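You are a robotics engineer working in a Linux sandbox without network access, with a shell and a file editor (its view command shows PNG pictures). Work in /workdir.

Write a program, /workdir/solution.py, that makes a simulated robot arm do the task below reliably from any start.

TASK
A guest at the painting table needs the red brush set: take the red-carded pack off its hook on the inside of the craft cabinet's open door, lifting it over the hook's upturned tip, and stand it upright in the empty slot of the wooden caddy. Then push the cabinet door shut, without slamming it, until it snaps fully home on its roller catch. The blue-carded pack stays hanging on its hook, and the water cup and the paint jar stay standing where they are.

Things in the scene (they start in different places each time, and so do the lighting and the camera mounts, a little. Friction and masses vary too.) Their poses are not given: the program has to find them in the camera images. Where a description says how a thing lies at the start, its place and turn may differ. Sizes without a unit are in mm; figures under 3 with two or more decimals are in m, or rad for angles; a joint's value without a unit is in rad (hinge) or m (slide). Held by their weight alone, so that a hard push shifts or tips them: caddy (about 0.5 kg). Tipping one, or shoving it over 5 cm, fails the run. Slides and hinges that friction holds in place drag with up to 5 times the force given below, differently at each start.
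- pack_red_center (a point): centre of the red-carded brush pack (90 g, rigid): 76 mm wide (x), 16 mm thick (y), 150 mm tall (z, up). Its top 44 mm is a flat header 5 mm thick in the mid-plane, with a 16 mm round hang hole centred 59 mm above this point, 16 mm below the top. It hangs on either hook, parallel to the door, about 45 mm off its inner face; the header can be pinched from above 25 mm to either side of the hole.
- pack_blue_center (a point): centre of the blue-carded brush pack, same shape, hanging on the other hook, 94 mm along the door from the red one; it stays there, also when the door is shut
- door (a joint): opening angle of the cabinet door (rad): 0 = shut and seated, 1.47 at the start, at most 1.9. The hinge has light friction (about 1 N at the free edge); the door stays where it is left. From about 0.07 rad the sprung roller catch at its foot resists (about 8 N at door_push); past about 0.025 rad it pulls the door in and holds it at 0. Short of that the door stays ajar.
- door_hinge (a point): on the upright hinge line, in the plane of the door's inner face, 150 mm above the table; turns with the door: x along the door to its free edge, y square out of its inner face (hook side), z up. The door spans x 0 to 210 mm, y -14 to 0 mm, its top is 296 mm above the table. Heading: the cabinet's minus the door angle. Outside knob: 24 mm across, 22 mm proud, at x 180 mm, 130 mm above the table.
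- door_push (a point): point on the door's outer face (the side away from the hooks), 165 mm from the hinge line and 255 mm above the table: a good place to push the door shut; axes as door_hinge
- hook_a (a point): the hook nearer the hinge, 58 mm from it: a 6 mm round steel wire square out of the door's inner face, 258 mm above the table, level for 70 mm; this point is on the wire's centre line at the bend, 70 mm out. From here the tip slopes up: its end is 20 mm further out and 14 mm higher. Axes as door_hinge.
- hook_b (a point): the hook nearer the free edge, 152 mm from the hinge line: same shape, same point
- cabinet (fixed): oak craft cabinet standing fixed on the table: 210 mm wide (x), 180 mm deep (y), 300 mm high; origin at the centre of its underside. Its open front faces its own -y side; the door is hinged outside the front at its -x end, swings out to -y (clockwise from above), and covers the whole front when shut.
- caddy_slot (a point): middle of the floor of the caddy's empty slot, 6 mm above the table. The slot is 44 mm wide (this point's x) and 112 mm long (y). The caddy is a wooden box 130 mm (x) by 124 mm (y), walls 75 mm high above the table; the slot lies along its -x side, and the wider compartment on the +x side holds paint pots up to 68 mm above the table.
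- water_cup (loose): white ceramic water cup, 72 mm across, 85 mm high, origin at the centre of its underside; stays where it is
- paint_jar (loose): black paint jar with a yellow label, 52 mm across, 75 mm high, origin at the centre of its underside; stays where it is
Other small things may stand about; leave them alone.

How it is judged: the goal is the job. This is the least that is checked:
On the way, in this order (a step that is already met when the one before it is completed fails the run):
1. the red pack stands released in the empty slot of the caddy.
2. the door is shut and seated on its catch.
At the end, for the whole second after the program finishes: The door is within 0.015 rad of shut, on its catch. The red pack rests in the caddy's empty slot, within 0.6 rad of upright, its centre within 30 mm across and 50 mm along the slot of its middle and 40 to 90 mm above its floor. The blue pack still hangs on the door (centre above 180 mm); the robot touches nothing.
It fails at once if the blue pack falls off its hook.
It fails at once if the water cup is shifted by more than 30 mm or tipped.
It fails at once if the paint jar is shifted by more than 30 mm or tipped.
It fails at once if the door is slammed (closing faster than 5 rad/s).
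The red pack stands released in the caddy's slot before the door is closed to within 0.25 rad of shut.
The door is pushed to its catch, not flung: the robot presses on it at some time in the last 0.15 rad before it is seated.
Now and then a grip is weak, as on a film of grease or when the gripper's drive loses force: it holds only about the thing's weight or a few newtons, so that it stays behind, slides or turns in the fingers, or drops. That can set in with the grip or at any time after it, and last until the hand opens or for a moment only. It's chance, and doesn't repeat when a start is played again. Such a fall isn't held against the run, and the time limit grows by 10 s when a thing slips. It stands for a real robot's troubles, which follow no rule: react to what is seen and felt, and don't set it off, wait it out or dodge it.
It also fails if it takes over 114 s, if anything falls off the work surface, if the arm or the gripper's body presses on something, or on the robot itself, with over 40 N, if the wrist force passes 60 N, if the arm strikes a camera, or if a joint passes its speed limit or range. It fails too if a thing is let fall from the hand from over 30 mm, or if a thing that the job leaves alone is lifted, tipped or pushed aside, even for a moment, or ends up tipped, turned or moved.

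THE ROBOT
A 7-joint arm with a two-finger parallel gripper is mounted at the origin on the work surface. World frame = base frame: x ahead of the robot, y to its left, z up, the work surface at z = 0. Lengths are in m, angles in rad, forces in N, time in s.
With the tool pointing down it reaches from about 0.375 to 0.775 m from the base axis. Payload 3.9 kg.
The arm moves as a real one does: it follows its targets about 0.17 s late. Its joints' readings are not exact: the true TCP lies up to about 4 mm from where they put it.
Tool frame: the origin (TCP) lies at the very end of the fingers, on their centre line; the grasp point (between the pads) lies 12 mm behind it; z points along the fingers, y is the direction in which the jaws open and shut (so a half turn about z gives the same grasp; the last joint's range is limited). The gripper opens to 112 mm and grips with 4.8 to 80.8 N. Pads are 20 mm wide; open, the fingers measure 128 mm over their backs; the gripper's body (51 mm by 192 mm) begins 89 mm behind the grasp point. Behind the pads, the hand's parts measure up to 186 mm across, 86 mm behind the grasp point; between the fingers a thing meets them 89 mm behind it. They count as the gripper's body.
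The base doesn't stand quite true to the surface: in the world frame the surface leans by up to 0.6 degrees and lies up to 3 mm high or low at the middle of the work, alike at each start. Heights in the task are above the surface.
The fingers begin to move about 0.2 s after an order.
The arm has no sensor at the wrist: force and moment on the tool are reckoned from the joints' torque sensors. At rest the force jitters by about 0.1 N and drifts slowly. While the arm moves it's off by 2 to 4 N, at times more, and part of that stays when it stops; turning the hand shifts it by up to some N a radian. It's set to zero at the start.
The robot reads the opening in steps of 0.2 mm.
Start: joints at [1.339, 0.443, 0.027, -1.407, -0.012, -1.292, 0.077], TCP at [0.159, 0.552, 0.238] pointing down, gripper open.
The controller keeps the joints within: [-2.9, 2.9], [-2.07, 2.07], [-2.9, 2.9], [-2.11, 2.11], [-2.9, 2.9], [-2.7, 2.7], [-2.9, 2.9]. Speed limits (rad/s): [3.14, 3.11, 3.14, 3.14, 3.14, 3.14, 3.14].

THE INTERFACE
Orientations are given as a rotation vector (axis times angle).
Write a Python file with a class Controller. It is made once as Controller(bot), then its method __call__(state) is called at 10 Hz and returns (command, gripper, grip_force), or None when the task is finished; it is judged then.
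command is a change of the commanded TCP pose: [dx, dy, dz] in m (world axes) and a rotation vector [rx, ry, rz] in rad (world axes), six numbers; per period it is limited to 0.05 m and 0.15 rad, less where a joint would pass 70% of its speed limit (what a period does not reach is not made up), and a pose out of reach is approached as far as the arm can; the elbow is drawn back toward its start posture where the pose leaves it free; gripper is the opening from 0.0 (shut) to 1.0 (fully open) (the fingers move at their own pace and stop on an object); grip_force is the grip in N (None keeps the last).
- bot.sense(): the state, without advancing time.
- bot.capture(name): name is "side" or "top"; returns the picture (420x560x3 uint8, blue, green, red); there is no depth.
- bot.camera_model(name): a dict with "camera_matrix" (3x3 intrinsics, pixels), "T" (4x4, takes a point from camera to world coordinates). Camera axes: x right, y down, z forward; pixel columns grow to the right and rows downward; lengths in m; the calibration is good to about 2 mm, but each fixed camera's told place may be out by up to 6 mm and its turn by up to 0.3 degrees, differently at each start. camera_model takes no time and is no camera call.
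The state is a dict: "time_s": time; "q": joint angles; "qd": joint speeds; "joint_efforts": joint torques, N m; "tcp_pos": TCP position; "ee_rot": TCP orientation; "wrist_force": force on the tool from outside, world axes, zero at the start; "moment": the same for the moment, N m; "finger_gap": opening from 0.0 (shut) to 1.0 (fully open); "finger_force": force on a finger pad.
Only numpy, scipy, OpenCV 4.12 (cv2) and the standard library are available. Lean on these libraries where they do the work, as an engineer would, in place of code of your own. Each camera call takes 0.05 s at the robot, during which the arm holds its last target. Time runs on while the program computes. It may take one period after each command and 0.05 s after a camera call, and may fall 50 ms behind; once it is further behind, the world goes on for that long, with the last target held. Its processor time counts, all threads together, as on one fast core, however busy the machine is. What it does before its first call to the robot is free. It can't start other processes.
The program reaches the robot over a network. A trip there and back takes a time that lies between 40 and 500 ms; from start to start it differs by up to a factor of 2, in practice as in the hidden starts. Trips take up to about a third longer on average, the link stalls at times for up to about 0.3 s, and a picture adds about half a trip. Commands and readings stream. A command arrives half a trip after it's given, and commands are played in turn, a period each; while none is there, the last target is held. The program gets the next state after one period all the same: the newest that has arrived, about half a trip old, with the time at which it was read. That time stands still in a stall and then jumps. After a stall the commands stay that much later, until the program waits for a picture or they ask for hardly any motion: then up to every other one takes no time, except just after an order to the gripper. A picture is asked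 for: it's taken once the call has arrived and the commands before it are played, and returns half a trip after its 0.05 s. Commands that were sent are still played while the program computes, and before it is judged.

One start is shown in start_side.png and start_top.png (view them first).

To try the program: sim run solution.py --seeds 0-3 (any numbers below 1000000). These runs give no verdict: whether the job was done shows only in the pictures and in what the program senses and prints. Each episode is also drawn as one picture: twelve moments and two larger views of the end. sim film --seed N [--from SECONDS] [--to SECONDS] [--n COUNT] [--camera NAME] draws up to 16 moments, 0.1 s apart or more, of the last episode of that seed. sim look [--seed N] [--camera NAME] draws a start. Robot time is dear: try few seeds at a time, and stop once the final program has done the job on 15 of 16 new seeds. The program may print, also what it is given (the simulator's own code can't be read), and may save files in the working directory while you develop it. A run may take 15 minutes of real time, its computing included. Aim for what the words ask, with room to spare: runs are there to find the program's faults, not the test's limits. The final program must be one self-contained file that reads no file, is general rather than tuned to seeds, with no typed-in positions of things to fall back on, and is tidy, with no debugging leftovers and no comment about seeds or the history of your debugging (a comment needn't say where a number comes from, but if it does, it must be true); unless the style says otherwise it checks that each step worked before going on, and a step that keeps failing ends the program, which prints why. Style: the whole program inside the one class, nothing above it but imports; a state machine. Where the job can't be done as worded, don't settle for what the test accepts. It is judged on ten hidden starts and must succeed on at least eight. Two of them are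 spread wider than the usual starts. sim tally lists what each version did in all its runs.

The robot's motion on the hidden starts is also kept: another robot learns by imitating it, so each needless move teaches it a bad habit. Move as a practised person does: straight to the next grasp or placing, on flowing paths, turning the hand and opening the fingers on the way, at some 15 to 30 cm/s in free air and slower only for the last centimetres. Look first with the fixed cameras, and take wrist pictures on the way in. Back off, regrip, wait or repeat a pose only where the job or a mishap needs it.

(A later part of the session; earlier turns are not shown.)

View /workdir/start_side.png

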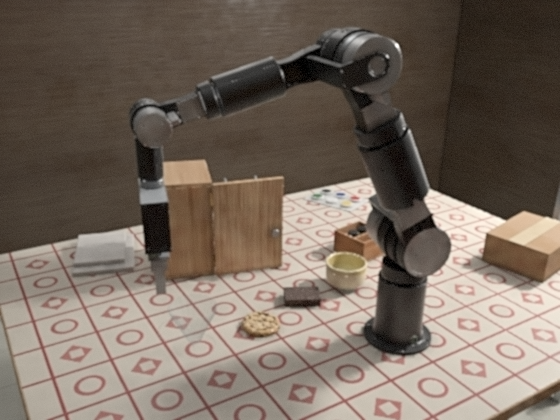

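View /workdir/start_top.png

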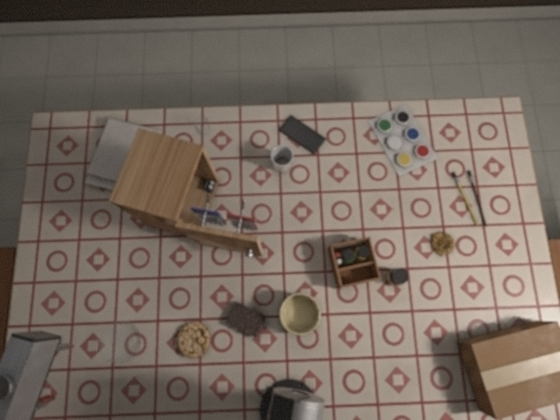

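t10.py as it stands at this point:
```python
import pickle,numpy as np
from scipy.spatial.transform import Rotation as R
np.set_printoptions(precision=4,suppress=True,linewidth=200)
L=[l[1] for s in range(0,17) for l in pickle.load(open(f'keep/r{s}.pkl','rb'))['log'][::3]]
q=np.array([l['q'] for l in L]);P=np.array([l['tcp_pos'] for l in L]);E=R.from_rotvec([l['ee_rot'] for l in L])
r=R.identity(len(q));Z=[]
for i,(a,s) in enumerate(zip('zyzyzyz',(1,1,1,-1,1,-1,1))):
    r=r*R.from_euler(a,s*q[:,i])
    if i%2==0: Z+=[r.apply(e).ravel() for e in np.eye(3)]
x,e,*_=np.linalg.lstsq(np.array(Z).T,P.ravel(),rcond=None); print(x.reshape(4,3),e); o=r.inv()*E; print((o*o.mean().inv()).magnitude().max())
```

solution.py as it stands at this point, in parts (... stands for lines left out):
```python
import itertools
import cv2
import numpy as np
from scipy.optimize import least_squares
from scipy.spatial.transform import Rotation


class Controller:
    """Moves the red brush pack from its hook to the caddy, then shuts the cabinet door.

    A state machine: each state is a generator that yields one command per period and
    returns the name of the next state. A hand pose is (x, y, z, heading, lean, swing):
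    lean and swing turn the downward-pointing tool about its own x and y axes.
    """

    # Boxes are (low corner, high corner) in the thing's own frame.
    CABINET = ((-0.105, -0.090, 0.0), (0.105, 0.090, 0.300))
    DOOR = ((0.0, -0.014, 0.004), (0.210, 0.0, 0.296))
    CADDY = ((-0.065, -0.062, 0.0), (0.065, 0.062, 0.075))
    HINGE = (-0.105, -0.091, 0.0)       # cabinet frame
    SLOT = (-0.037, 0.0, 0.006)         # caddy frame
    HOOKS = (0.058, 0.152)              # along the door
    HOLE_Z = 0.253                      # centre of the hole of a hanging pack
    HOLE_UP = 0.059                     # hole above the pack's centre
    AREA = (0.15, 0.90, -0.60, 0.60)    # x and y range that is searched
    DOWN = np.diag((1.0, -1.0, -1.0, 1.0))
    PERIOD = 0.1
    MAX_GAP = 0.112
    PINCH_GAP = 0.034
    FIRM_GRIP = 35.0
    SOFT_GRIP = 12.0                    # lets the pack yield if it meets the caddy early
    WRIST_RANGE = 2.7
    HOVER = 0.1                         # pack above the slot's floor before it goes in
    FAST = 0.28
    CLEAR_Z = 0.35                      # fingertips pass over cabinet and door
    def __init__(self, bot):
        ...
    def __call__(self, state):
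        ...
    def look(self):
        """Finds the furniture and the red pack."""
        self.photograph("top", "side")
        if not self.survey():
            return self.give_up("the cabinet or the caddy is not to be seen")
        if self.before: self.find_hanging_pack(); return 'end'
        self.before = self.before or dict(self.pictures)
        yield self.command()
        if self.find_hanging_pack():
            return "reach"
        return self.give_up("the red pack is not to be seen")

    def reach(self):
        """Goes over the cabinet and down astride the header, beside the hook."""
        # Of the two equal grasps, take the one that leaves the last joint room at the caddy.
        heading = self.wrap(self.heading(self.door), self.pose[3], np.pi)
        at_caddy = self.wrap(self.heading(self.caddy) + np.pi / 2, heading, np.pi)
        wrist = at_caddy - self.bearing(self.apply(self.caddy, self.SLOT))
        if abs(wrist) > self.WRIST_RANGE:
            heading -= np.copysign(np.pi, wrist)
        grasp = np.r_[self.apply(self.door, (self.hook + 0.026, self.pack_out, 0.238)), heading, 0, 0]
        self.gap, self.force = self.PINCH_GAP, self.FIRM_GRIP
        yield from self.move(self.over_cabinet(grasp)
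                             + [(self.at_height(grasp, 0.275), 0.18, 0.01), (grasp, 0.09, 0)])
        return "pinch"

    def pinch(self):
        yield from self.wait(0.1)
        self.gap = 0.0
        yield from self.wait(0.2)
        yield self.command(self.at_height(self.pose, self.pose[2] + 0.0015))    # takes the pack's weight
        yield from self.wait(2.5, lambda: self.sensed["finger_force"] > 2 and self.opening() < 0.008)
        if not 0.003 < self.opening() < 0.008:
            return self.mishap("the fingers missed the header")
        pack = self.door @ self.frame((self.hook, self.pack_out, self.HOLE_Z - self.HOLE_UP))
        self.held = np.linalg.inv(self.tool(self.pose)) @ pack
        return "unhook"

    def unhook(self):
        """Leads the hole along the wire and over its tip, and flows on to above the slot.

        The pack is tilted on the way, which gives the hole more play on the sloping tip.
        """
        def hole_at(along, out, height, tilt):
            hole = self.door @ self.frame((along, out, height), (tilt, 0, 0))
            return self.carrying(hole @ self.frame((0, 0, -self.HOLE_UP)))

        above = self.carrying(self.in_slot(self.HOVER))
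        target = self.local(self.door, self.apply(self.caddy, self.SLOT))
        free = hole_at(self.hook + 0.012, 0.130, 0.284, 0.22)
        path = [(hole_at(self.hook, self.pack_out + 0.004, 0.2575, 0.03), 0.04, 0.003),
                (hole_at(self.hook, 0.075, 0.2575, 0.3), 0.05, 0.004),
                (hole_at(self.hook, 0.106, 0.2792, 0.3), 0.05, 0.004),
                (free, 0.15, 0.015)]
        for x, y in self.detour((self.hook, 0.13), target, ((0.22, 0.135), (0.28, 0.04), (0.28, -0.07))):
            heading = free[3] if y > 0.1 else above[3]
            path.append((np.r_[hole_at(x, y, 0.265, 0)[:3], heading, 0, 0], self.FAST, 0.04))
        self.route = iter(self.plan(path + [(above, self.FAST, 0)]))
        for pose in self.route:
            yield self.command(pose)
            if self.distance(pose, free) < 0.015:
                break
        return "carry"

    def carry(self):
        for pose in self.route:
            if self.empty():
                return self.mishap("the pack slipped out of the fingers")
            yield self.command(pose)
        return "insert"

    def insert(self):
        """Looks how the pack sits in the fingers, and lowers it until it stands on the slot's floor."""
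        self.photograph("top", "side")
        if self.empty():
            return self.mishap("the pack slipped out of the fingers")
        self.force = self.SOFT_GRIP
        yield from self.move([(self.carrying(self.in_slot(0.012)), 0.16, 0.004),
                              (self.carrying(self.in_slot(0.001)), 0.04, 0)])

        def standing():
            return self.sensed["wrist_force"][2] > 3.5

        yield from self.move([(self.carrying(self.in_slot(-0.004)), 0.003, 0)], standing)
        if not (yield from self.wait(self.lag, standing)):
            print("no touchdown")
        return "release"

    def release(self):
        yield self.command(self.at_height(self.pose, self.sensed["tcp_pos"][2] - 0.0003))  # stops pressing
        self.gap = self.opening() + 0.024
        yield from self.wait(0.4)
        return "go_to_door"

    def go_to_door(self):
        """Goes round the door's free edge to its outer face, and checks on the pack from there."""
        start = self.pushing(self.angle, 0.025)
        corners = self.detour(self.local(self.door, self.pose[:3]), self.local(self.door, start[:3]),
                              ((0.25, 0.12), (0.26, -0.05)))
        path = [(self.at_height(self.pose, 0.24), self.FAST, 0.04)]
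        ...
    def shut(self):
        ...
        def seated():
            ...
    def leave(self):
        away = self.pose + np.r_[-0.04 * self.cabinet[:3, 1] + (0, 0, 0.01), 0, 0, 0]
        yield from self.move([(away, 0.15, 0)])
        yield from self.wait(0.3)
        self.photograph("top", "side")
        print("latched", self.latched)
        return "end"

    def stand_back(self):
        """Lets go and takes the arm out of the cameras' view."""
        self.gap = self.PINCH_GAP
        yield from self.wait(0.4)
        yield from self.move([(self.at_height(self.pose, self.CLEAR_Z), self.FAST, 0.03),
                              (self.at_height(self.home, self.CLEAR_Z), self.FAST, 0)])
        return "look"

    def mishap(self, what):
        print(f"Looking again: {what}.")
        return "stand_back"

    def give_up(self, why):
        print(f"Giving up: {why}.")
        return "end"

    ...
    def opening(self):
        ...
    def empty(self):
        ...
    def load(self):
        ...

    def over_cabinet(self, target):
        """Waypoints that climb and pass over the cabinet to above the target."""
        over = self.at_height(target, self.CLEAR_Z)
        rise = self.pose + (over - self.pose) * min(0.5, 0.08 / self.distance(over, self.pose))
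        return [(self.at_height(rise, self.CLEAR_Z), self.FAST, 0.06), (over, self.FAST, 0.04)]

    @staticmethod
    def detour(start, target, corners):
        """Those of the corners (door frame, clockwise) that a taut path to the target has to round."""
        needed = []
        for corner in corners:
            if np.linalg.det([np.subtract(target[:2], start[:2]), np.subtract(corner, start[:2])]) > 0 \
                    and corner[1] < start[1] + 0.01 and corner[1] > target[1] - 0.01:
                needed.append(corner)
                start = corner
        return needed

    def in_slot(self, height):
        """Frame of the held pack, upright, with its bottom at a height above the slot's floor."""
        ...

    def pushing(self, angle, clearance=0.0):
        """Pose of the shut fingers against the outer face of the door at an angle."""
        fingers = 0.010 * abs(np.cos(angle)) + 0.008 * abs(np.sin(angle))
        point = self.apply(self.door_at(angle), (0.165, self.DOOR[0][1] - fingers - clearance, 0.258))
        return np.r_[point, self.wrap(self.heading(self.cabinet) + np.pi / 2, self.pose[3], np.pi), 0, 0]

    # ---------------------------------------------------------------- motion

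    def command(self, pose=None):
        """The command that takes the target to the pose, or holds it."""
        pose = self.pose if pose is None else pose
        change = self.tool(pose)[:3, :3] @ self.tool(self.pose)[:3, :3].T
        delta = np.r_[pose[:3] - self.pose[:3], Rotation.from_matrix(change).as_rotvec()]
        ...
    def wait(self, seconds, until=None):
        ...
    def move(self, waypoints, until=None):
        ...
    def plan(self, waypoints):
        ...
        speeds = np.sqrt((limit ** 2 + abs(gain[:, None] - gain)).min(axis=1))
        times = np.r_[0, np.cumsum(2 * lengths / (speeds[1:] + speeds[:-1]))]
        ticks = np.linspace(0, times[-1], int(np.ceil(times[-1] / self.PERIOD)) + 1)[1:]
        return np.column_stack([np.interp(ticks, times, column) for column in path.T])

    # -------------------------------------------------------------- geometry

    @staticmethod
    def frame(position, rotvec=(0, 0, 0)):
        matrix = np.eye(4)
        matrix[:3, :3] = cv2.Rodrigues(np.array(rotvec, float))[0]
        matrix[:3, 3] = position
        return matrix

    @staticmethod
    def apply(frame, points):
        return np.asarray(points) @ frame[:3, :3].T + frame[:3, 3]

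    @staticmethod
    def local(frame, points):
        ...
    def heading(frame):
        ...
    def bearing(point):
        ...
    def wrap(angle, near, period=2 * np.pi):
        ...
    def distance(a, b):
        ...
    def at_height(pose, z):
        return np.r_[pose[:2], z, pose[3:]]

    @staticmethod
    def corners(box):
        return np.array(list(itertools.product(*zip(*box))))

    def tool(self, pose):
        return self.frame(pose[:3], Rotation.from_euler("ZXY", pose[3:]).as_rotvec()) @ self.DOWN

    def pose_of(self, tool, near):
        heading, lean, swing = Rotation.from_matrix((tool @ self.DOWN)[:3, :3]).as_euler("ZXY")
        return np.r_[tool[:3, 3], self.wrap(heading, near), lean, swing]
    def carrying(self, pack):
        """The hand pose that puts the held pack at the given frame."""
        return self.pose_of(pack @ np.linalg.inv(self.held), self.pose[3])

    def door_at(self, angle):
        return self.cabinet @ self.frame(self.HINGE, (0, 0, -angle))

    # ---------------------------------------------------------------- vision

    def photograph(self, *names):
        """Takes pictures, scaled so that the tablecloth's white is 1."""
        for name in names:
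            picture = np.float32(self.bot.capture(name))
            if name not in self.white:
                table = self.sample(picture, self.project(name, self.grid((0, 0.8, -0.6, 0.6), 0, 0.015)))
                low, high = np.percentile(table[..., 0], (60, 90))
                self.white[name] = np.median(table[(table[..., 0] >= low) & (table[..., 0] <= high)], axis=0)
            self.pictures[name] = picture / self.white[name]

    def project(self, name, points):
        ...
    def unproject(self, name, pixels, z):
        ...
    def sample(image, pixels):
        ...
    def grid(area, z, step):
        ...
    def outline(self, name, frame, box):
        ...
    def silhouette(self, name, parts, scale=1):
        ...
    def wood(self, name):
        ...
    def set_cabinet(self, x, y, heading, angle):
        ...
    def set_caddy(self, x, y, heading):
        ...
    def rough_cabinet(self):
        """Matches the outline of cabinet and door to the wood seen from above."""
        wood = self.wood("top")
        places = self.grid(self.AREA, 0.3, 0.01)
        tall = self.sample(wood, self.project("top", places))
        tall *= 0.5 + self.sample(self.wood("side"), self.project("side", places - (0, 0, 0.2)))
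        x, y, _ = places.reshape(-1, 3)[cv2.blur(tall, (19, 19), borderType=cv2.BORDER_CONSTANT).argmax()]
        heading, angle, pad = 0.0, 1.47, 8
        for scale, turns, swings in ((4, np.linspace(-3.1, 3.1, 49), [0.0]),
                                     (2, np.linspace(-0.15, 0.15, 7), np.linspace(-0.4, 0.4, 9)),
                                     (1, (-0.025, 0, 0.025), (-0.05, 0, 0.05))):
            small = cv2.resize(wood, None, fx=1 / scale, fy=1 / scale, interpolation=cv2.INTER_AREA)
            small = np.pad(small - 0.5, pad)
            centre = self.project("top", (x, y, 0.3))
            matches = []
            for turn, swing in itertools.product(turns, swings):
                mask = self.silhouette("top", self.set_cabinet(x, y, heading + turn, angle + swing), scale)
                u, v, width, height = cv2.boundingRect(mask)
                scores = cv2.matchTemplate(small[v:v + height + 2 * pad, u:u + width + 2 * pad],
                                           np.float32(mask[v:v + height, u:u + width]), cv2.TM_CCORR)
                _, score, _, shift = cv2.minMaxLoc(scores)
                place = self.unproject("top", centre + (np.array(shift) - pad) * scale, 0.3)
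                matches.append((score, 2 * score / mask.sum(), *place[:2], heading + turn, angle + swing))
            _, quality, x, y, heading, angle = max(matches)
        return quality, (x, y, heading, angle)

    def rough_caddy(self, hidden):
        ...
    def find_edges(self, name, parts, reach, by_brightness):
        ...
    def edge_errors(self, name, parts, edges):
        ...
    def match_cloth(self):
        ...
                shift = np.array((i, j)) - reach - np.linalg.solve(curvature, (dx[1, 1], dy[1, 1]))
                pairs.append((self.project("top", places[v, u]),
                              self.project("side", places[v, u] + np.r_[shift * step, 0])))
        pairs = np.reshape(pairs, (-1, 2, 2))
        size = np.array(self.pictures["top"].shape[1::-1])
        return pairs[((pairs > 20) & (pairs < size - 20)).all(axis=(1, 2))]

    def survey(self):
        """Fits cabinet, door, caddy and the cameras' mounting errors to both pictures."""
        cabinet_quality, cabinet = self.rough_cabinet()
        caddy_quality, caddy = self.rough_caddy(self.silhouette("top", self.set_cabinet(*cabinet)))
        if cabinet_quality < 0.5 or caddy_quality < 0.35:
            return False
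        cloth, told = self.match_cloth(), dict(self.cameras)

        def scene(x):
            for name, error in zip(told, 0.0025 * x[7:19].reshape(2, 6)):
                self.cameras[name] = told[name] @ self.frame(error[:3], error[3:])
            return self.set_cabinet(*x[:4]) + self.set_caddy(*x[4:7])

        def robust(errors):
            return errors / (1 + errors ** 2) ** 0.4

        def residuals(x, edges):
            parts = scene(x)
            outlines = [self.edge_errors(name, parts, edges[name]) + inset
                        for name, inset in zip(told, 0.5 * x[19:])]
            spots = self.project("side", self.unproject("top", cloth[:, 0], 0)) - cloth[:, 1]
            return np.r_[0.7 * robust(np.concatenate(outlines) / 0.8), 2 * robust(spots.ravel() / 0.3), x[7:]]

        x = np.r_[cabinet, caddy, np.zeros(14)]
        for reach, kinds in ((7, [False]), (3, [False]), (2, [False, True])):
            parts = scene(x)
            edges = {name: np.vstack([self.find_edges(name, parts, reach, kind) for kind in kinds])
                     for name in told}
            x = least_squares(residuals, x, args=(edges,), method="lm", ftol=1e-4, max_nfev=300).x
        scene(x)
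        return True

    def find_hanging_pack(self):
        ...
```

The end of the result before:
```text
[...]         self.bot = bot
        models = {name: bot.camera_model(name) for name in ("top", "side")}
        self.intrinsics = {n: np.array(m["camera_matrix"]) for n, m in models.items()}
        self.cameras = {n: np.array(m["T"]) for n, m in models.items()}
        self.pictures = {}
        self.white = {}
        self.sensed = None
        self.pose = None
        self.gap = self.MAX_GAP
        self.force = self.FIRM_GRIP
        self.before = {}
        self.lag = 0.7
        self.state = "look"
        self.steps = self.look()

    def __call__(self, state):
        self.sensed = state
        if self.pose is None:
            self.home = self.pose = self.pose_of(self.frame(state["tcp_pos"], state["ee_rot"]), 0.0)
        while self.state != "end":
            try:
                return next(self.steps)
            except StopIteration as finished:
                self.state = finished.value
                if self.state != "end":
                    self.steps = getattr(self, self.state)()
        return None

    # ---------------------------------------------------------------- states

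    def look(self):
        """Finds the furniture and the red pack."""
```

```bash
cd /workdir; cat > head.txt <<'E'
import itertools

import cv2
import numpy as np
from scipy.optimize import least_squares
from scipy.spatial.transform import Rotation


class Controller:
    """Moves the red brush pack from its hook to the caddy, then shuts the cabinet door.

    A state machine: each state is a generator that yields one command per period and
    returns the name of the next state.

        look > reach > pinch > carry > insert > release > go_to_door > shut > end
        after a mishap: stand_back > look > reach, pick_up or go_to_door

    A frame is a 4x4 transform into the world. A pose of the hand is (x, y, z, heading,
    lean, swing), where lean and swing tilt it from pointing down, swing about the jaws' axis.
    """

    # Boxes are (low corner, high corner) in the thing's own frame.
    CABINET = ((-0.105, -0.090, 0.0), (0.105, 0.090, 0.300))
    DOOR = ((0.0, -0.014, 0.004), (0.210, 0.0, 0.296))
    HOOK_SPACE = ((0.015, 0.0, 0.110), (0.195, 0.092, 0.280))
    CADDY = ((-0.065, -0.062, 0.0), (0.065, 0.062, 0.075))
    PACK = ((-0.038, -0.008, -0.075), (0.038, 0.008, 0.075))
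    HEADER = ((-0.038, -0.0025, 0.031), (0.038, 0.0025, 0.075))
    HAND = ((-0.030, -0.100, -0.210), (0.030, 0.100, -0.095))
    WRIST = ((-0.060, -0.060, -0.400), (0.060, 0.060, -0.270))
    HINGE = (-0.105, -0.091, 0.0)       # in the cabinet's frame
    SLOT = (-0.037, 0.0, 0.006)         # in the caddy's frame
    PADS = (0.0, 0.0, -0.012)           # grasp point in the tool's frame
    HOOKS = (0.058, 0.152)              # along the door
    HOLE_Z = 0.253                      # height of the hole of a hanging pack
    HOLE_UP = 0.059                     # hole above the pack's centre
    AREA = (0.15, 0.90, -0.60, 0.60)    # x and y range that is searched
    LINKS = (0.277, 0.466, 0.387, 0.351)  # shoulder height, upper arm, forearm, wrist to TCP
    DOWN = np.diag((1.0, -1.0, -1.0, 1.0))

    PERIOD = 0.1
    LAG = 1.0                           # a command shows in the readings within this time
    MAX_GAP = 0.112
    PINCH_GAP = 0.034
    FIRM_GRIP = 35.0
    SOFT_GRIP = 12.0                    # lets the pack yield if it meets the caddy early
    WRIST_RANGE = 2.65
    FAST = 0.28
    CLEAR_Z = 0.35                      # the fingertips pass over cabinet and door
    HOVER = 0.1                         # pack above the slot's floor before it goes in
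    MAX_MISHAPS = 3

    def __init__(self, bot):
        cv2.setNumThreads(1)
        self.bot = bot
        models = {name: bot.camera_model(name) for name in ("top", "side")}
        self.intrinsics = {name: np.array(model["camera_matrix"]) for name, model in models.items()}
        self.mounts = {name: np.array(model["T"]) for name, model in models.items()}
        self.cameras = dict(self.mounts)            # the mounts as corrected by the survey
        self.white, self.pictures, self.before = {}, {}, {}
        self.fit = self.cabinet = self.door = self.angle = self.caddy = self.clutter = None
        self.hook = self.pack_out = None            # hanging pack: along and out from the door
        self.fallen = None                          # frame of the fallen pack
        self.held = None                            # frame of the held pack in the tool's frame
        self.sensed = self.home = self.pose = None
        self.gap, self.force = self.MAX_GAP, self.FIRM_GRIP
        self.mishaps = 0
        self.state, self.steps = "look", self.look()

    def __call__(self, state):
        self.sensed = state
        if self.pose is None:
            self.home = self.pose = self.pose_of(self.frame(state["tcp_pos"], state["ee_rot"]), 0.0)
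        while self.state != "end":
            try:
                return next(self.steps)
            except StopIteration as finished:
                self.state = finished.value
                if self.state != "end":
                    self.steps = getattr(self, self.state)()
        return None

    # ---------------------------------------------------------------- states

    def look(self):
        """Finds the furniture and the red pack, and takes the job up from there."""
        self.photograph("top", "side")
        if not self.survey():
            return self.give_up("the cabinet or the caddy is not to be seen")
        hanging = self.find_hanging_pack()
        yield self.command()
        if not self.before:
            self.before = dict(self.pictures)
            self.clutter = self.find_clutter()
        else:
            fallen_score, self.fallen = self.find_fallen_pack(hanging)
            if self.seen_in_slot(rival=fallen_score):
                return "go_to_door"
            if fallen_score > 40:
                return "pick_up"
        return "reach" if hanging else self.give_up("the red pack is not to be seen")

    def reach(self):
        """Goes over the cabinet and down astride the header, beside the hook."""
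        # Of the two equal grasps, take the one that leaves the last joint room at the caddy.
        heading = self.wrap(self.heading(self.door), self.pose[3], np.pi)
        at_caddy = self.wrap(self.heading(self.caddy) + np.pi / 2, heading, np.pi)
        heading += self.within_range(at_caddy, self.apply(self.caddy, self.SLOT)) - at_caddy
        grasp = np.r_[self.apply(self.door, (self.hook + 0.026, self.pack_out, 0.238)), heading, 0, 0]
        self.gap, self.force = self.PINCH_GAP, self.FIRM_GRIP
        path = self.over_cabinet(grasp) + [(self.at_height(grasp, 0.275), 0.18, 0.01), (grasp, 0.09, 0)]
        if (yield from self.move(path, self.blocked)):
            return self.mishap("the hand met something on the way to the pack")
        return "pinch"

    def pinch(self):
        """Grips the header, and opens for another try if the grip is weak."""
        grasp = self.pose
        yield from self.wait(0.1)
        self.gap = 0.0
        yield from self.wait(0.2)
        yield self.command(self.at_height(grasp, grasp[2] + 0.0015))    # takes the pack's weight
        if not (yield from self.wait(2 * self.LAG, self.gripping)) and not self.empty():
            self.gap = self.PINCH_GAP
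            yield from self.wait(0.8)
            yield self.command(grasp)
            return self.mishap("the grip on the header is weak", "pinch")
        if not 0.003 < self.opening() < 0.008:
            return self.mishap("the fingers missed the header")
        pack = self.door @ self.frame((self.hook, self.pack_out, self.HOLE_Z - self.HOLE_UP))
        self.held = np.linalg.inv(self.tool(self.at_height(grasp, self.sensed["tcp_pos"][2]))) @ pack
        return "carry"

    def carry(self):
        """Leads the hole along the wire and over its tip, and flows on to above the slot.

        The pack is tilted on the way, which gives the hole more play on the sloping tip. It
        rises a little after the bend, so that the wire's underside doesn't lever it round.
        """
        def hole_at(along, out, height, tilt):
            hole = self.door @ self.frame((along, out, height), (tilt, 0, 0))
            return self.carrying(hole @ self.frame((0, 0, -self.HOLE_UP)))

        def failing():
            on_wire = self.distance(self.pose, start) < 0.08 - self.pack_out
            return self.empty() or (on_wire and (self.blocked() or not self.gripping()))

        start = self.pose
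        free = hole_at(self.hook + 0.012, 0.130, 0.284, 0.22)
        above = self.carrying(self.in_slot(self.HOVER))
        path = [(hole_at(self.hook, self.pack_out + 0.004, 0.2575, 0.03), 0.04, 0.003),
                (hole_at(self.hook, 0.075, 0.2575, 0.3), 0.05, 0.004),
                (hole_at(self.hook, 0.106, 0.2792, 0.3), 0.05, 0.004),
                (free, 0.15, 0.015)]
        slot = self.local(self.door, self.apply(self.caddy, self.SLOT))
        for x, y in self.detour((self.hook, 0.13), slot, ((0.22, 0.135), (0.28, 0.04), (0.28, -0.07))):
            heading = free[3] if y > 0.1 else above[3]
            path.append((np.r_[hole_at(x, y, 0.265, 0)[:3], heading, 0, 0], self.FAST, 0.04))
        if (yield from self.move(path + [(above, self.FAST, 0)], failing)):
            return self.mishap("the pack slipped or caught on the way")
        return "insert"

    def insert(self):
        """Looks how the pack sits in the fingers, and lowers it until it stands on the slot's floor."""
        self.check_held_pack()
        if self.empty():
            return self.mishap("the pack slipped out of the fingers")
        pack = self.tool(self.pose) @ self.held
        tilt = -np.arcsin(pack[2, 0])
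        path = []
        if pack[2, 2] < np.cos(0.05):       # turned: it goes in corner first and is righted inside
            path = [(self.carrying(self.in_slot(height, tilt)), 0.1, 0.005) for height in (self.HOVER - 0.01, 0.022)]
        path += [(self.carrying(self.in_slot(height)), speed, 0)
                 for height, speed in ((0.010, 0.16), (0.0, 0.04), (-0.002, 0.0018), (-0.018, 0.005))]
        floor = self.carrying(self.in_slot(0.003))[2]

        def standing():
            return self.sensed["wrist_force"][2] > (5 if self.sensed["tcp_pos"][2] < floor else 16)

        self.force = self.SOFT_GRIP
        if not (yield from self.move(path, lambda: standing() or self.empty())):
            # A weak grip slides without a touchdown to feel.
            self.check_held_pack()
            inside = (self.tool(self.pose) @ self.held)[2, 2] > np.cos(0.45)
        elif self.empty():
            return self.mishap("the pack slipped out of the fingers")
        else:
            inside = self.sensed["tcp_pos"][2] < floor + 0.03
        if inside:
            return "release"
        self.force = self.FIRM_GRIP
        yield from self.move([(self.at_height(self.pose, floor + self.HOVER + 0.01), 0.2, 0)])
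        return self.mishap("the pack did not go into the slot", "insert")

    def release(self):
        yield self.command(self.at_height(self.pose, self.sensed["tcp_pos"][2] - 0.0003))    # stops pressing
        self.gap = self.opening() + (0.024 if self.opening() < 0.03 else 0.014)
        yield from self.wait(0.4)
        return "go_to_door"

    def go_to_door(self):
        """Goes to the door's outer face, shutting the fingers, and checks on the pack from there."""
        start = self.pushing(self.angle, 0.025)
        if self.pose[2] > self.CABINET[1][2]:
            path = self.over_cabinet(start)
        else:
            path = [(self.at_height(self.pose, 0.19), self.FAST, 0.01),
                    (np.r_[self.pose[:2], 0.25, self.pose[3], 0, 0], self.FAST, 0.04)]
            corners = self.detour(self.local(self.door, self.pose[:3]), self.local(self.door, start[:3]),
                                  ((0.25, 0.12), (0.26, -0.05)))
            path += [(np.r_[self.apply(self.door, (x, y, start[2])), start[3:]], self.FAST, 0.04) for x, y in corners]
        for pose in self.plan(path + [(start, self.FAST, 0)]):
            if pose[2] > 0.2:
                self.gap, self.force = 0.0, self.FIRM_GRIP
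            yield self.command(pose)
        self.photograph("top")
        return "shut" if self.seen_in_slot() else self.mishap("the pack is not to be seen in the slot")

    def shut(self):
        """Swings the door to its catch, creeps on until it snaps in or is felt to be home, and lets go."""
        inward, home = self.cabinet[:3, 1], self.pushing(0.0)[:3]
        peak = 0.0

        def seated():
            nonlocal peak
            short = (home - self.sensed["tcp_pos"]) @ inward
            pressure = self.sensed["finger_force"]      # about half of the push
            peak = max(peak, pressure) if short < 0.02 else 0.0
            snapped = pressure < 1.6 and peak - pressure > 3
            return short < 0.01 and (snapped or pressure > 9.5)

        angles = np.linspace(max(self.angle, 0.15), 0.14, 10)
        path = [(self.pushing(angles[0]), 0.1, 0.005)]
        path += [(self.pushing(angle), 0.18, 0.02) for angle in angles[1:]]
        path += [(self.pushing(0.0, 0.001), 0.04, 0), (self.pushing(0.0, -0.02), 0.007, 0)]
        stopped = yield from self.move(path, lambda: seated() or self.blocked())
        latched = seated() if stopped else (yield from self.wait(self.LAG, seated))
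        contact = np.r_[self.sensed["tcp_pos"], self.pose[3:]]
        x, y, _ = self.local(self.door_at(0.0), contact[:3])
        outward = -self.door_at(max(0.0, np.arctan2(-y, x) - 0.14))[:3, 1]
        yield from self.move([(contact + np.r_[0.04 * outward, 0, 0, 0], 0.15, 0)])
        return "end" if latched else self.mishap("the door did not snap home")

    def stand_back(self):
        """Lets go and takes the arm out of the cameras' view."""
        self.gap = max(self.gap, min(self.opening() + 0.024, self.MAX_GAP))
        yield from self.wait(0.4)
        yield from self.move([(self.at_height(self.pose, self.CLEAR_Z + 0.02), self.FAST, 0.03),
                              (self.at_height(self.home, self.CLEAR_Z), self.FAST, 0)])
        return "look"

    def pick_up(self):
        """Takes the fallen pack with a tilted hand and carries it, upright, to above the slot.

        Where there is no room for that, it first lays the pack down at a place that has room.
        """
        errand = self.way_to_slot(self.fallen)
        place = None
        if errand is None:
            errand, place = self.way_to_free_place(self.fallen)
        if errand is None:
            return self.give_up("the red pack fell where the hand has no room to take it")
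        grasp, onward = errand
        self.gap, self.force = self.gap_for(self.fallen), self.FIRM_GRIP
        approach = self.transfer(self.pose, grasp, self.hand_points(self.gap))
        if approach is None:
            return self.give_up("there is no free way to the fallen pack")
        if (yield from self.move(approach, self.blocked)):
            return self.mishap("the hand met something on the way to the fallen pack")
        yield from self.wait(0.2)
        self.gap = 0.0
        if not (yield from self.wait(2 * self.LAG, self.gripping)):
            return self.mishap("the fingers missed the fallen pack")
        self.held = np.linalg.inv(self.tool(grasp)) @ self.fallen
        if (yield from self.move(onward, self.empty)):
            return self.mishap("the pack slipped out of the fingers")
        if place is None:
            return "insert"
        self.fallen, self.gap = place, self.gap_for(place)
        yield from self.wait(0.6)
        return "pick_up"

    def mishap(self, what, remedy="stand_back"):
        self.mishaps += 1
        if self.mishaps > self.MAX_MISHAPS:
            return self.give_up(what)
        print(f"Trying again: {what}.")
        return remedy

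    @staticmethod
    def give_up(why):
        print(f"Giving up: {why}.")
        return "end"

    # ---------------------------------------------------------------- senses

    def opening(self):
        return self.sensed["finger_gap"] * self.MAX_GAP

    def empty(self):
        return self.opening() < 0.002

    def gripping(self):
        return not self.empty() and self.sensed["finger_force"] > 0.5 * self.force

    def blocked(self):
        return np.linalg.norm(self.sensed["wrist_force"]) > 28

    # ----------------------------------------------------------------- paths

    def over_cabinet(self, target):
        """Waypoints that climb and pass over the cabinet to above the target."""
        over = self.at_height(target, self.CLEAR_Z)
        rise = self.pose + (over - self.pose) * min(0.5, 0.06 / self.distance(over, self.pose))
        return [(self.at_height(rise, self.CLEAR_Z), self.FAST, 0.06), (over, self.FAST, 0.04)]

    @staticmethod
    def detour(start, target, corners):
        """Those of the corners (door frame, clockwise) that a taut path to the target has to round."""
        needed = []
        for corner in corners:
            outside = np.linalg.det([np.subtract(target[:2], start[:2]), np.subtract(corner, start[:2])]) > 0
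            if outside and target[1] - 0.01 < corner[1] < start[1] + 0.01:
                needed.append(corner)
                start = corner
        return needed

    def within_range(self, heading, point):
        """The heading, or the equal one half a turn from it if the last joint needs that at the point."""
        wrist = heading - self.bearing(point)
        return heading - np.copysign(np.pi, wrist) if abs(wrist) > self.WRIST_RANGE else heading

    def in_slot(self, height, tilt=0.0, facing=None):
        """Frame of the pack, tilted in its plane, with its foot centred at a height over the slot's floor."""
        facing = self.heading(self.tool(self.pose) @ self.held) if facing is None else facing
        heading = self.wrap(self.heading(self.caddy) + np.pi / 2, facing, np.pi)
        centre = (0.053 * np.sin(tilt), 0, height + 0.075 * np.cos(tilt) + 0.038 * abs(np.sin(tilt)))
        return self.frame(self.apply(self.caddy, self.SLOT), (0, 0, heading)) @ self.frame(centre, (0, tilt, 0))

    def pushing(self, angle, clearance=0.0):
        """Pose of the shut fingers against the outer face of the door at an angle."""
        fingers = 0.010 * abs(np.cos(angle)) + 0.008 * abs(np.sin(angle))
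        point = self.apply(self.door_at(angle), (0.165, self.DOOR[0][1] - fingers - clearance, 0.258))
        heading = self.wrap(self.heading(self.cabinet) + np.pi / 2, self.pose[3], np.pi)
        return np.r_[point, self.within_range(heading, point), 0, 0]

    # ------------------------------------------------ ways for a fallen pack

    @staticmethod
    def lies_flat(pack):
        return abs(pack[2, 1]) > 0.7

    def gap_for(self, pack):
        return 0.104 if self.lies_flat(pack) else 0.042

    def grasps(self, pack, tilts):
        """Poses that hold the lying pack just below its header, tilted toward the header."""
        point = self.apply(pack, (0, 0, 0.018)) + (0, 0, 0.010 if self.lies_flat(pack) else 0.016)
        for tilt, side in itertools.product(tilts, (1, -1)):
            heading = self.wrap(self.bearing(side * pack[:2, 2]), self.bearing(point))
            pose = np.r_[point, heading, 0, side * tilt]
            pose[:3] = self.apply(self.tool(pose), np.negative(self.PADS))
            if self.feasible([pose], self.hand_points(self.gap_for(pack))):
                yield pose

    def way_with(self, pack, grasp, goal):
        """Waypoints that carry the pack from the grasp to the goal frame, or None."""
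        held = np.linalg.inv(self.tool(grasp)) @ pack
        end = self.pose_of(goal @ np.linalg.inv(held), self.bearing(goal[:3, 3]))
        return self.transfer(grasp, end, self.hand_points(self.gap_for(pack)),
                             self.apply(held, self.lattice(self.PACK)))

    def way_to_slot(self, pack):
        """A grasp on the lying pack and the way from it to above the slot, or None."""
        for grasp, facing in itertools.product(self.grasps(pack, (0.8, 1.0, 0.6, 1.15, 0.45)), (1, -1)):
            facing = self.heading(self.caddy) + facing * np.pi / 2
            way = self.way_with(pack, grasp, self.in_slot(self.HOVER, facing=facing))
            if way:
                lowered = way[-1][0] - (0, 0, self.HOVER, 0, 0, 0)
                if self.feasible([lowered], self.hand_points(self.gap_for(pack))):
                    return grasp, way
        return None

    def way_to_free_place(self, pack):
        """A grasp and the way to the nearest place from which the pack can go to the slot, and that place."""
        grasps = list(self.grasps(pack, (0.0, -0.35, 0.35, -0.7)))
        shifts = np.linspace(-0.24, 0.24, 9)
        moves = itertools.product(shifts, shifts, np.linspace(-2.8, 2.8, 9))
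        for dx, dy, turn in sorted(moves, key=lambda m: np.hypot(m[0], m[1]) + 0.05 * abs(m[2])) if grasps else []:
            centre = (pack[0, 3] + dx, pack[1, 3] + dy, 0.009 if self.lies_flat(pack) else 0.039)
            place = self.frame((0, 0, 0), (0, 0, turn)) @ pack
            place[:3, 3] = centre
            if self.free(self.apply(place, self.lattice(self.PACK) * (1, 1, 1.2))):
                for grasp in grasps:
                    way = self.way_with(pack, grasp, place)
                    if way:
                        if self.way_to_slot(place):
                            return (grasp, way), place
                        break
        return None, None

    def transfer(self, start, end, hand, load=np.empty((0, 3))):
        """The lowest up, across and down path that is feasible for the hand and its load, or None."""
        if not self.feasible([end], hand):
            return None
        for height in (0.14, 0.24, 0.36, 0.46):
            up, over = [self.at_height(pose, max(height, pose[2] + 0.02)) for pose in (start, end)]
            if (self.feasible(np.linspace(up, over, 14), np.vstack([hand, load]))
                    and self.feasible(np.r_[np.linspace(start, up, 6), np.linspace(over, end, 6)], hand)):
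                return [(up, 0.2, 0.03), (over, self.FAST, 0.03),
                        (self.at_height(end, end[2] + 0.012), 0.18, 0), (end, 0.05, 0)]
        return None

    def hand_points(self, gap):
        """Points of fingers, hand and wrist in the tool's frame."""
        finger = self.lattice(((-0.01, gap / 2, -0.09), (0.01, gap / 2 + 0.008, -0.001)))
        return np.vstack([finger, finger * (1, -1, 1), self.lattice(self.HAND), self.lattice(self.WRIST)])

    def feasible(self, poses, points):
        """Whether the arm, elbow up, reaches all the poses with the points (tool frame) in free space."""
        poses = np.asarray(poses)
        shoulder, upper, fore, tool = self.LINKS
        turns = Rotation.from_euler("ZXY", poses[:, 3:]) * Rotation.from_euler("X", np.pi)
        x, y, z = (poses[:, :3] - turns.apply((0, 0, tool)) - (0, 0, shoulder)).T
        span = np.sqrt(x ** 2 + y ** 2 + z ** 2)
        if span.min() < 0.445 or span.max() > 0.82 or np.hypot(x, y).min() < 0.25:
            return False
        pitch = np.arccos(z / span) + np.arccos((span ** 2 + fore ** 2 - upper ** 2) / (2 * span * fore))
        forearm = Rotation.from_euler("ZY", np.column_stack([np.arctan2(y, x), pitch]))
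        roll, bend, twist = (forearm.inv() * turns * Rotation.from_euler("Z", np.pi)).as_euler("ZYZ").T
        if max(abs(roll).max(), abs(twist).max()) > self.WRIST_RANGE or bend.min() < 0.35 or bend.max() > 2.1:
            return False
        return self.free((points @ turns.as_matrix().transpose(0, 2, 1) + poses[:, None, :3]).reshape(-1, 3))

    def free(self, points):
        """Whether the points keep clear of the table, the furniture and the other things."""
        margin = np.array((0.008, 0.008, 0.0))
        for frame, (low, high) in self.furniture():
            inside = self.local(frame, points)
            if ((inside > low - margin) & (inside < high + margin)).all(axis=1).any():
                return False
        low = points[points[:, 2] < 0.095]
        return not len(low) or (low[:, 2].min() > 0
                                and not self.sample(self.clutter, self.project("top", low[None])).any())

E
cat > tail.txt <<'E'
    def survey(self):
        """Fits cabinet, door, caddy and the cameras' mounting errors to both pictures."""
        quality, cabinet = self.rough_cabinet()
        if quality < 0.5:
            return False
        if self.fit is None:
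            quality, caddy = self.rough_caddy(self.silhouette("top", self.set_cabinet(*cabinet)))
            if quality < 0.35:
                return False
            x = np.r_[cabinet, caddy, np.zeros(14)]
        else:
            x = np.r_[cabinet, self.fit[4:]]
        cloth = self.match_cloth()

        # Unknowns: cabinet and door (4), caddy (3), then, in standard deviations, the cameras'
        # errors (6 each) and how far inside an outline each camera's blur puts its edge.
        def scene(x):
            for name, error in zip(self.mounts, 0.0025 * x[7:19].reshape(2, 6)):
                self.cameras[name] = self.mounts[name] @ self.frame(error[:3], error[3:])
            return self.set_cabinet(*x[:4]) + self.set_caddy(*x[4:7])

        def robust(errors):
            return errors / (1 + errors ** 2) ** 0.4

        def residuals(x, edges):
            parts = scene(x)
            outlines = [self.edge_errors(name, parts, edges[name]) + inset
                        for name, inset in zip(self.mounts, 0.5 * x[19:])]
            spots = self.project("side", self.unproject("top", cloth[:, 0], 0)) - cloth[:, 1]
            return np.r_[0.7 * robust(np.concatenate(outlines) / 0.8), 2 * robust(spots.ravel() / 0.3), x[7:]]

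        for reach, kinds in ((7, [False]), (3, [False]), (2, [False, True])):
            parts = scene(x)
            edges = {name: np.vstack([self.find_edges(name, parts, reach, kind) for kind in kinds])
                     for name in self.mounts}
            x = least_squares(residuals, x, args=(edges,), method="lm", ftol=1e-4, max_nfev=300).x
        scene(x)
        self.fit = x
        return True

    def find_clutter(self):
        """Mask of the top picture: whatever is neither tablecloth nor known furniture."""
        blue, green, red = cv2.split(cv2.GaussianBlur(self.pictures["top"], (0, 0), 1.5))
        odd = (green - blue > 0.13 * green) | (blue - red > 0.03 * green) | (red < 0.35)
        known = cv2.dilate(self.silhouette("top", self.furniture()), np.ones((7, 7), np.uint8))
        mask = cv2.morphologyEx(np.uint8(odd) & (1 - known), cv2.MORPH_OPEN, np.ones((3, 3), np.uint8))
        return cv2.dilate(mask, cv2.getStructuringElement(cv2.MORPH_ELLIPSE, (7, 7)))

    # ------------------------------------------------------ seeing the pack

    @staticmethod
    def redness(picture):
        """Red that is not the orange of wood."""
        blue, green, red = cv2.split(picture)
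        return red - green - 1.5 * np.maximum(green - blue, 0)

    def find_hanging_pack(self):
        """Finds the headers, a red and a blue bar seen from above; returns whether the red one is there."""
        step, nearest = 0.001, 15
        places = self.apply(self.door, self.grid((0, 0.21, 0, 0.1), 0.267, step))
        plan = self.sample(self.pictures["top"], self.project("top", places))
        columns = [round(hook / step) for hook in self.HOOKS]
        red, blue = [cv2.GaussianBlur(cv2.blur(tint, (75, 7)) - cv2.blur(tint, (99, 19)), (0, 0), 1.5)
                     [nearest:80, columns] for tint in (self.redness(plan), plan[..., 0] - plan[..., 1])]
        if self.hook is None:
            self.hook = self.HOOKS[np.argmax(red.max(axis=0) - blue.max(axis=0))]
        bar = red[:, self.HOOKS.index(self.hook)]
        self.pack_out = min(step * (nearest + 1 + bar.argmax()), 0.066)
        return bar.max() > 0.02

    def pack_evidence(self, name):
        """Per pixel, from 1 where red has newly appeared to -0.8 where the background is unchanged."""
        now, before = [cv2.GaussianBlur(pictures[name], (0, 0), 0.8) for pictures in (self.pictures, self.before)]
        ratio = np.log((now + 0.1) / (before + 0.1))
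        shadow = cv2.medianBlur(np.uint8(np.clip(ratio[..., 1], -0.25, 0.25) * 400 + 100), 61) / 400 - 0.25
        changed = np.clip((abs(ratio - shadow[..., None]).max(axis=2) - 0.08) / 0.1, 0, 1)
        red = np.clip((self.redness(now) / (now[..., 2] + 0.1) - 0.02) / 0.05, 0, 1)
        return np.float32(red * changed + (1 - red) * (0.6 * changed - 0.8))

    def covered(self, name, image, frame, box):
        """Sum of the image over the outline of a box."""
        return image[self.silhouette(name, [(frame, box)]).view(bool)].sum()

    def check_held_pack(self):
        """Corrects the held pack's frame if the side camera shows it turned or slid in the fingers."""
        self.photograph("side")
        evidence = self.pack_evidence("side")
        evidence *= 1 - self.silhouette("side", [(self.cabinet, self.CABINET), (self.door, self.DOOR),
                                                 (self.caddy, self.CADDY)])
        tool, pads = self.tool(self.pose), self.frame(self.PADS)
        in_pads = np.linalg.inv(pads) @ self.held
        best = self.covered("side", evidence, tool @ self.held, self.PACK) + 40
        for turn, slide in itertools.product(np.linspace(-0.8, 0.8, 41), (0.0, 0.007, 0.014)):
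            held = pads @ self.frame((0, 0, 0), (0, turn, 0)) @ in_pads @ self.frame((0, 0, -slide))
            score = self.covered("side", evidence, tool @ held, self.PACK) - 1500 * slide
            if score > best:
                best, self.held = score, held

    def seen_in_slot(self, rival=0.0):
        """Whether the top picture shows the pack in the slot, about as clearly as the rival score."""
        evidence = self.pack_evidence("top")
        slot = self.caddy @ self.frame(self.SLOT, (0, 0, np.pi / 2))
        stances = itertools.product((-0.014, 0, 0.014), (-0.012, -0.006, 0, 0.006, 0.012), (-0.3, -0.15, 0, 0.15, 0.3))
        packs = [slot @ self.frame((x, y, 0), (lean, 0, 0)) @ self.frame((0, 0, 0.075)) for x, y, lean in stances]
        return max(self.covered("top", np.maximum(evidence, -0.2), pack, self.PACK) for pack in packs) \
            > max(25, 0.85 * rival)

    def find_fallen_pack(self, may_hang):
        """Score and frame of the best match for the pack lying flat or on a long edge."""
        evidence = self.pack_evidence("top")
        if may_hang:
            evidence[self.silhouette("top", [(self.door, self.HOOK_SPACE)]).view(bool)] = -0.2
        gained = np.clip(4 * (self.redness(self.pictures["top"]) - self.redness(self.before["top"])), 0, 1)
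        places = self.grid(self.AREA, 0.02, 0.005)
        plan = self.sample(np.maximum(evidence, 0) * gained, self.project("top", places))
        pixel = self.project("top", places.reshape(-1, 3)[cv2.GaussianBlur(plan, (0, 0), 6).argmax()])
        over_caddy = abs(self.local(self.caddy, self.unproject("top", pixel, 0.083))[:2]).max() < 0.065
        rests = [(0.083, 0.0)] if over_caddy else [(0.008, 0.0), (0.038, np.pi / 2)]
        pad = 24
        layers = [(np.pad(evidence, pad), self.PACK), (np.pad(gained, pad), self.HEADER)]
        best = (0.0, None)
        for (height, roll), heading in itertools.product(rests, np.linspace(-np.pi, np.pi, 90, endpoint=False)):
            turn = Rotation.from_euler("ZXZ", (heading, np.pi / 2, roll)).as_rotvec()
            pack = self.frame(self.unproject("top", pixel, height), turn)
            masks = [self.silhouette("top", [(pack, box)]) for _, box in layers]
            u, v, width, length = cv2.boundingRect(masks[0])
            scores = sum(cv2.matchTemplate(image[v:v + length + 2 * pad, u:u + width + 2 * pad],
                                           np.float32(mask[v:v + length, u:u + width]), cv2.TM_CCORR)
                         for (image, _), mask in zip(layers, masks))
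            _, score, _, shift = cv2.minMaxLoc(scores)
            if score > best[0]:
                best = (score, self.frame(self.unproject("top", pixel + shift - pad, height), turn))
        return (0.0, None) if best[1] is None else (self.covered("top", evidence, best[1], self.PACK), best[1])
E
python3 - <<'E'
s=open('solution.py').read()
a=s.index("    # ---------------------------------------------------------------- motion"); b=s.index("    def survey")
m=s[a:b]
a=m.index("        places = self.grid(self.AREA, 0.3, 0.01)"); b=m.index("            small = cv2.resize")
m=m[:a]+'''        passes = [(2, np.linspace(-0.15, 0.15, 7), np.linspace(-0.4, 0.4, 9)),
                  (1, (-0.025, 0, 0.025), (-0.05, 0, 0.05))]
        if self.fit is None:
            places = self.grid(self.AREA, 0.3, 0.01)
            tall = self.sample(wood, self.project("top", places))
            tall *= 0.5 + self.sample(self.wood("side"), self.project("side", places - (0, 0, 0.2)))
            x, y, _ = places.reshape(-1, 3)[cv2.blur(tall, (19, 19), borderType=cv2.BORDER_CONSTANT).argmax()]
            heading, angle = 0.0, 1.47
            passes.insert(0, (4, np.linspace(-3.1, 3.1, 49), [0.0]))
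        else:
            (x, y, heading), angle = self.fit[:3], 0.0
            passes.insert(0, (2, [0.0], np.linspace(0, 1.9, 20)))
        pad = 8
        for scale, turns, swings in passes:
'''+m[b:]
m=m.replace('''    def tool(self, pose):''','''    @staticmethod
    def lattice(box):
        """Points all through a box, at most 30 mm apart."""
        axes = [np.linspace(low, high, int((high - low) / 0.03) + 2) for low, high in zip(*box)]
        return np.stack(np.meshgrid(*axes), axis=-1).reshape(-1, 3)

    def tool(self, pose):''')
m=m.replace('''    # ---------------------------------------------------------------- vision''','''    def furniture(self):
        return [(self.cabinet, self.CABINET), (self.door, self.DOOR), (self.door, self.HOOK_SPACE),
                (self.caddy, self.CADDY)]

    # ---------------------------------------------------------------- vision''')
m=m.replace("picture / self.white[name]\n","picture / self.white[name]\n        self.sensed = self.bot.sense()\n")
open('solution.py','w').write(open('head.txt').read()+m+open('tail.txt').read())
E
cat > off.py <<'E'
import pickle,numpy as np,cv2,solution,time
class B:
    def __init__(s,m): s.m=m; s.im={}
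    def camera_model(s,n): return s.m[n]
    def capture(s,n): return s.im[n]
    def sense(s): return None
def start(path):
    d=pickle.load(open(path,'rb')); b=B(d['m']); b.im={p[0]:p[3] for p in d['pics'][:2]}
    c=solution.Controller(b); c(d['log'][0][1]); c(d['log'][0][1]); return d,b,c
def draw(c,n,im,parts,k=2):
    im=cv2.resize(im,None,fx=k,fy=k,interpolation=cv2.INTER_CUBIC)
    for T,bx in parts: cv2.polylines(im,[np.int32(((c.outline(n,T,bx)[1]+.5)*k-.5)*16)],True,(0,255,0),1,cv2.LINE_AA,4)
    return im
if __name__=='__main__':
  ims=[]
  for s in range(1,17):
    d,b,c=start(f'keep/r{s}.pkl'); P=d['pics']
    c.pose=P[3][5]['pose']; h=c.held=P[3][5]['held']; b.im['side']=P[3][3]; t=time.process_time(); c.check_held_pack(); t1=time.process_time()
    b.im['top']=P[4][3]; c.photograph('top'); ok=c.seen_in_slot(); t2=time.process_time()
    hi=max([0]+[r for r in range(30,300,20) if c.seen_in_slot(r/.85)])
    b.im['top']=P[5][3]; c.photograph('top'); sc,F=c.find_fallen_pack(False)
    print(s,'turn %.2f'%np.arcsin((np.linalg.inv(h)@c.held)[0,2]),ok,hi,'fallen %.0f'%sc,c.seen_in_slot(sc),'t %.3f %.3f'%(t1-t,t2-t1))
    if s>12:
        t=time.process_time(); w=c.way_to_slot(F); pl=None
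        if w is None: w,pl=c.way_to_free_place(F)
        print('   ',w and w[0].round(2),pl is not None,time.process_time()-t)
        im=P[5][3].copy(); im[c.clutter>0,0]=255
        ims.append(draw(c,'top',im,[(F,c.PACK),(F,c.HEADER)]+c.furniture()+([(pl,c.PACK),(pl,c.HEADER)] if pl is not None else []))[160:720,200:1000])
  cv2.imwrite('m.jpg',np.vstack([np.hstack(ims[:2]),np.hstack(ims[2:])]))
E
OMP_NUM_THREADS=1 OPENBLAS_NUM_THREADS=1 python3 off.py
```

View /workdir/m.jpg

```text
1 turn 0.00 True 290 fallen 171 True t 0.036 0.032
2 turn 0.00 True 290 fallen -167 True t 0.031 0.032
3 turn 0.00 True 290 fallen -148 True t 0.034 0.033
4 turn -0.80 True 250 fallen 0 True t 0.034 0.033
5 turn 0.00 True 290 fallen 191 True t 0.027 0.028
6 turn 0.00 True 230 fallen 0 True t 0.029 0.030
7 turn -0.16 True 290 fallen -122 True t 0.031 0.031
8 turn 0.00 True 250 fallen 0 True t 0.034 0.034
9 turn 0.00 True 250 fallen 0 True t 0.036 0.034
10 turn -0.76 True 290 fallen 0 True t 0.035 0.034
11 turn -0.76 True 290 fallen 0 True t 0.032 0.032
12 turn 0.00 True 290 fallen 124 True t 0.030 0.031
13 turn 0.00 False 0 fallen 1062 False t 0.031 0.035
    None False 0.0037851920000004924
14 turn -0.80 False 0 fallen 136 False t 0.034 0.034
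    None False 0.00359810199999977
15 turn -0.80 False 0 fallen 1068 False t 0.033 0.032
    [ 0.48 -0.08  0.01  1.64  0.   -0.35] True 0.2796820069999999
16 turn -0.80 False 0 fallen 324 False t 0.035 0.034
    None False 0.004422411999998488
```

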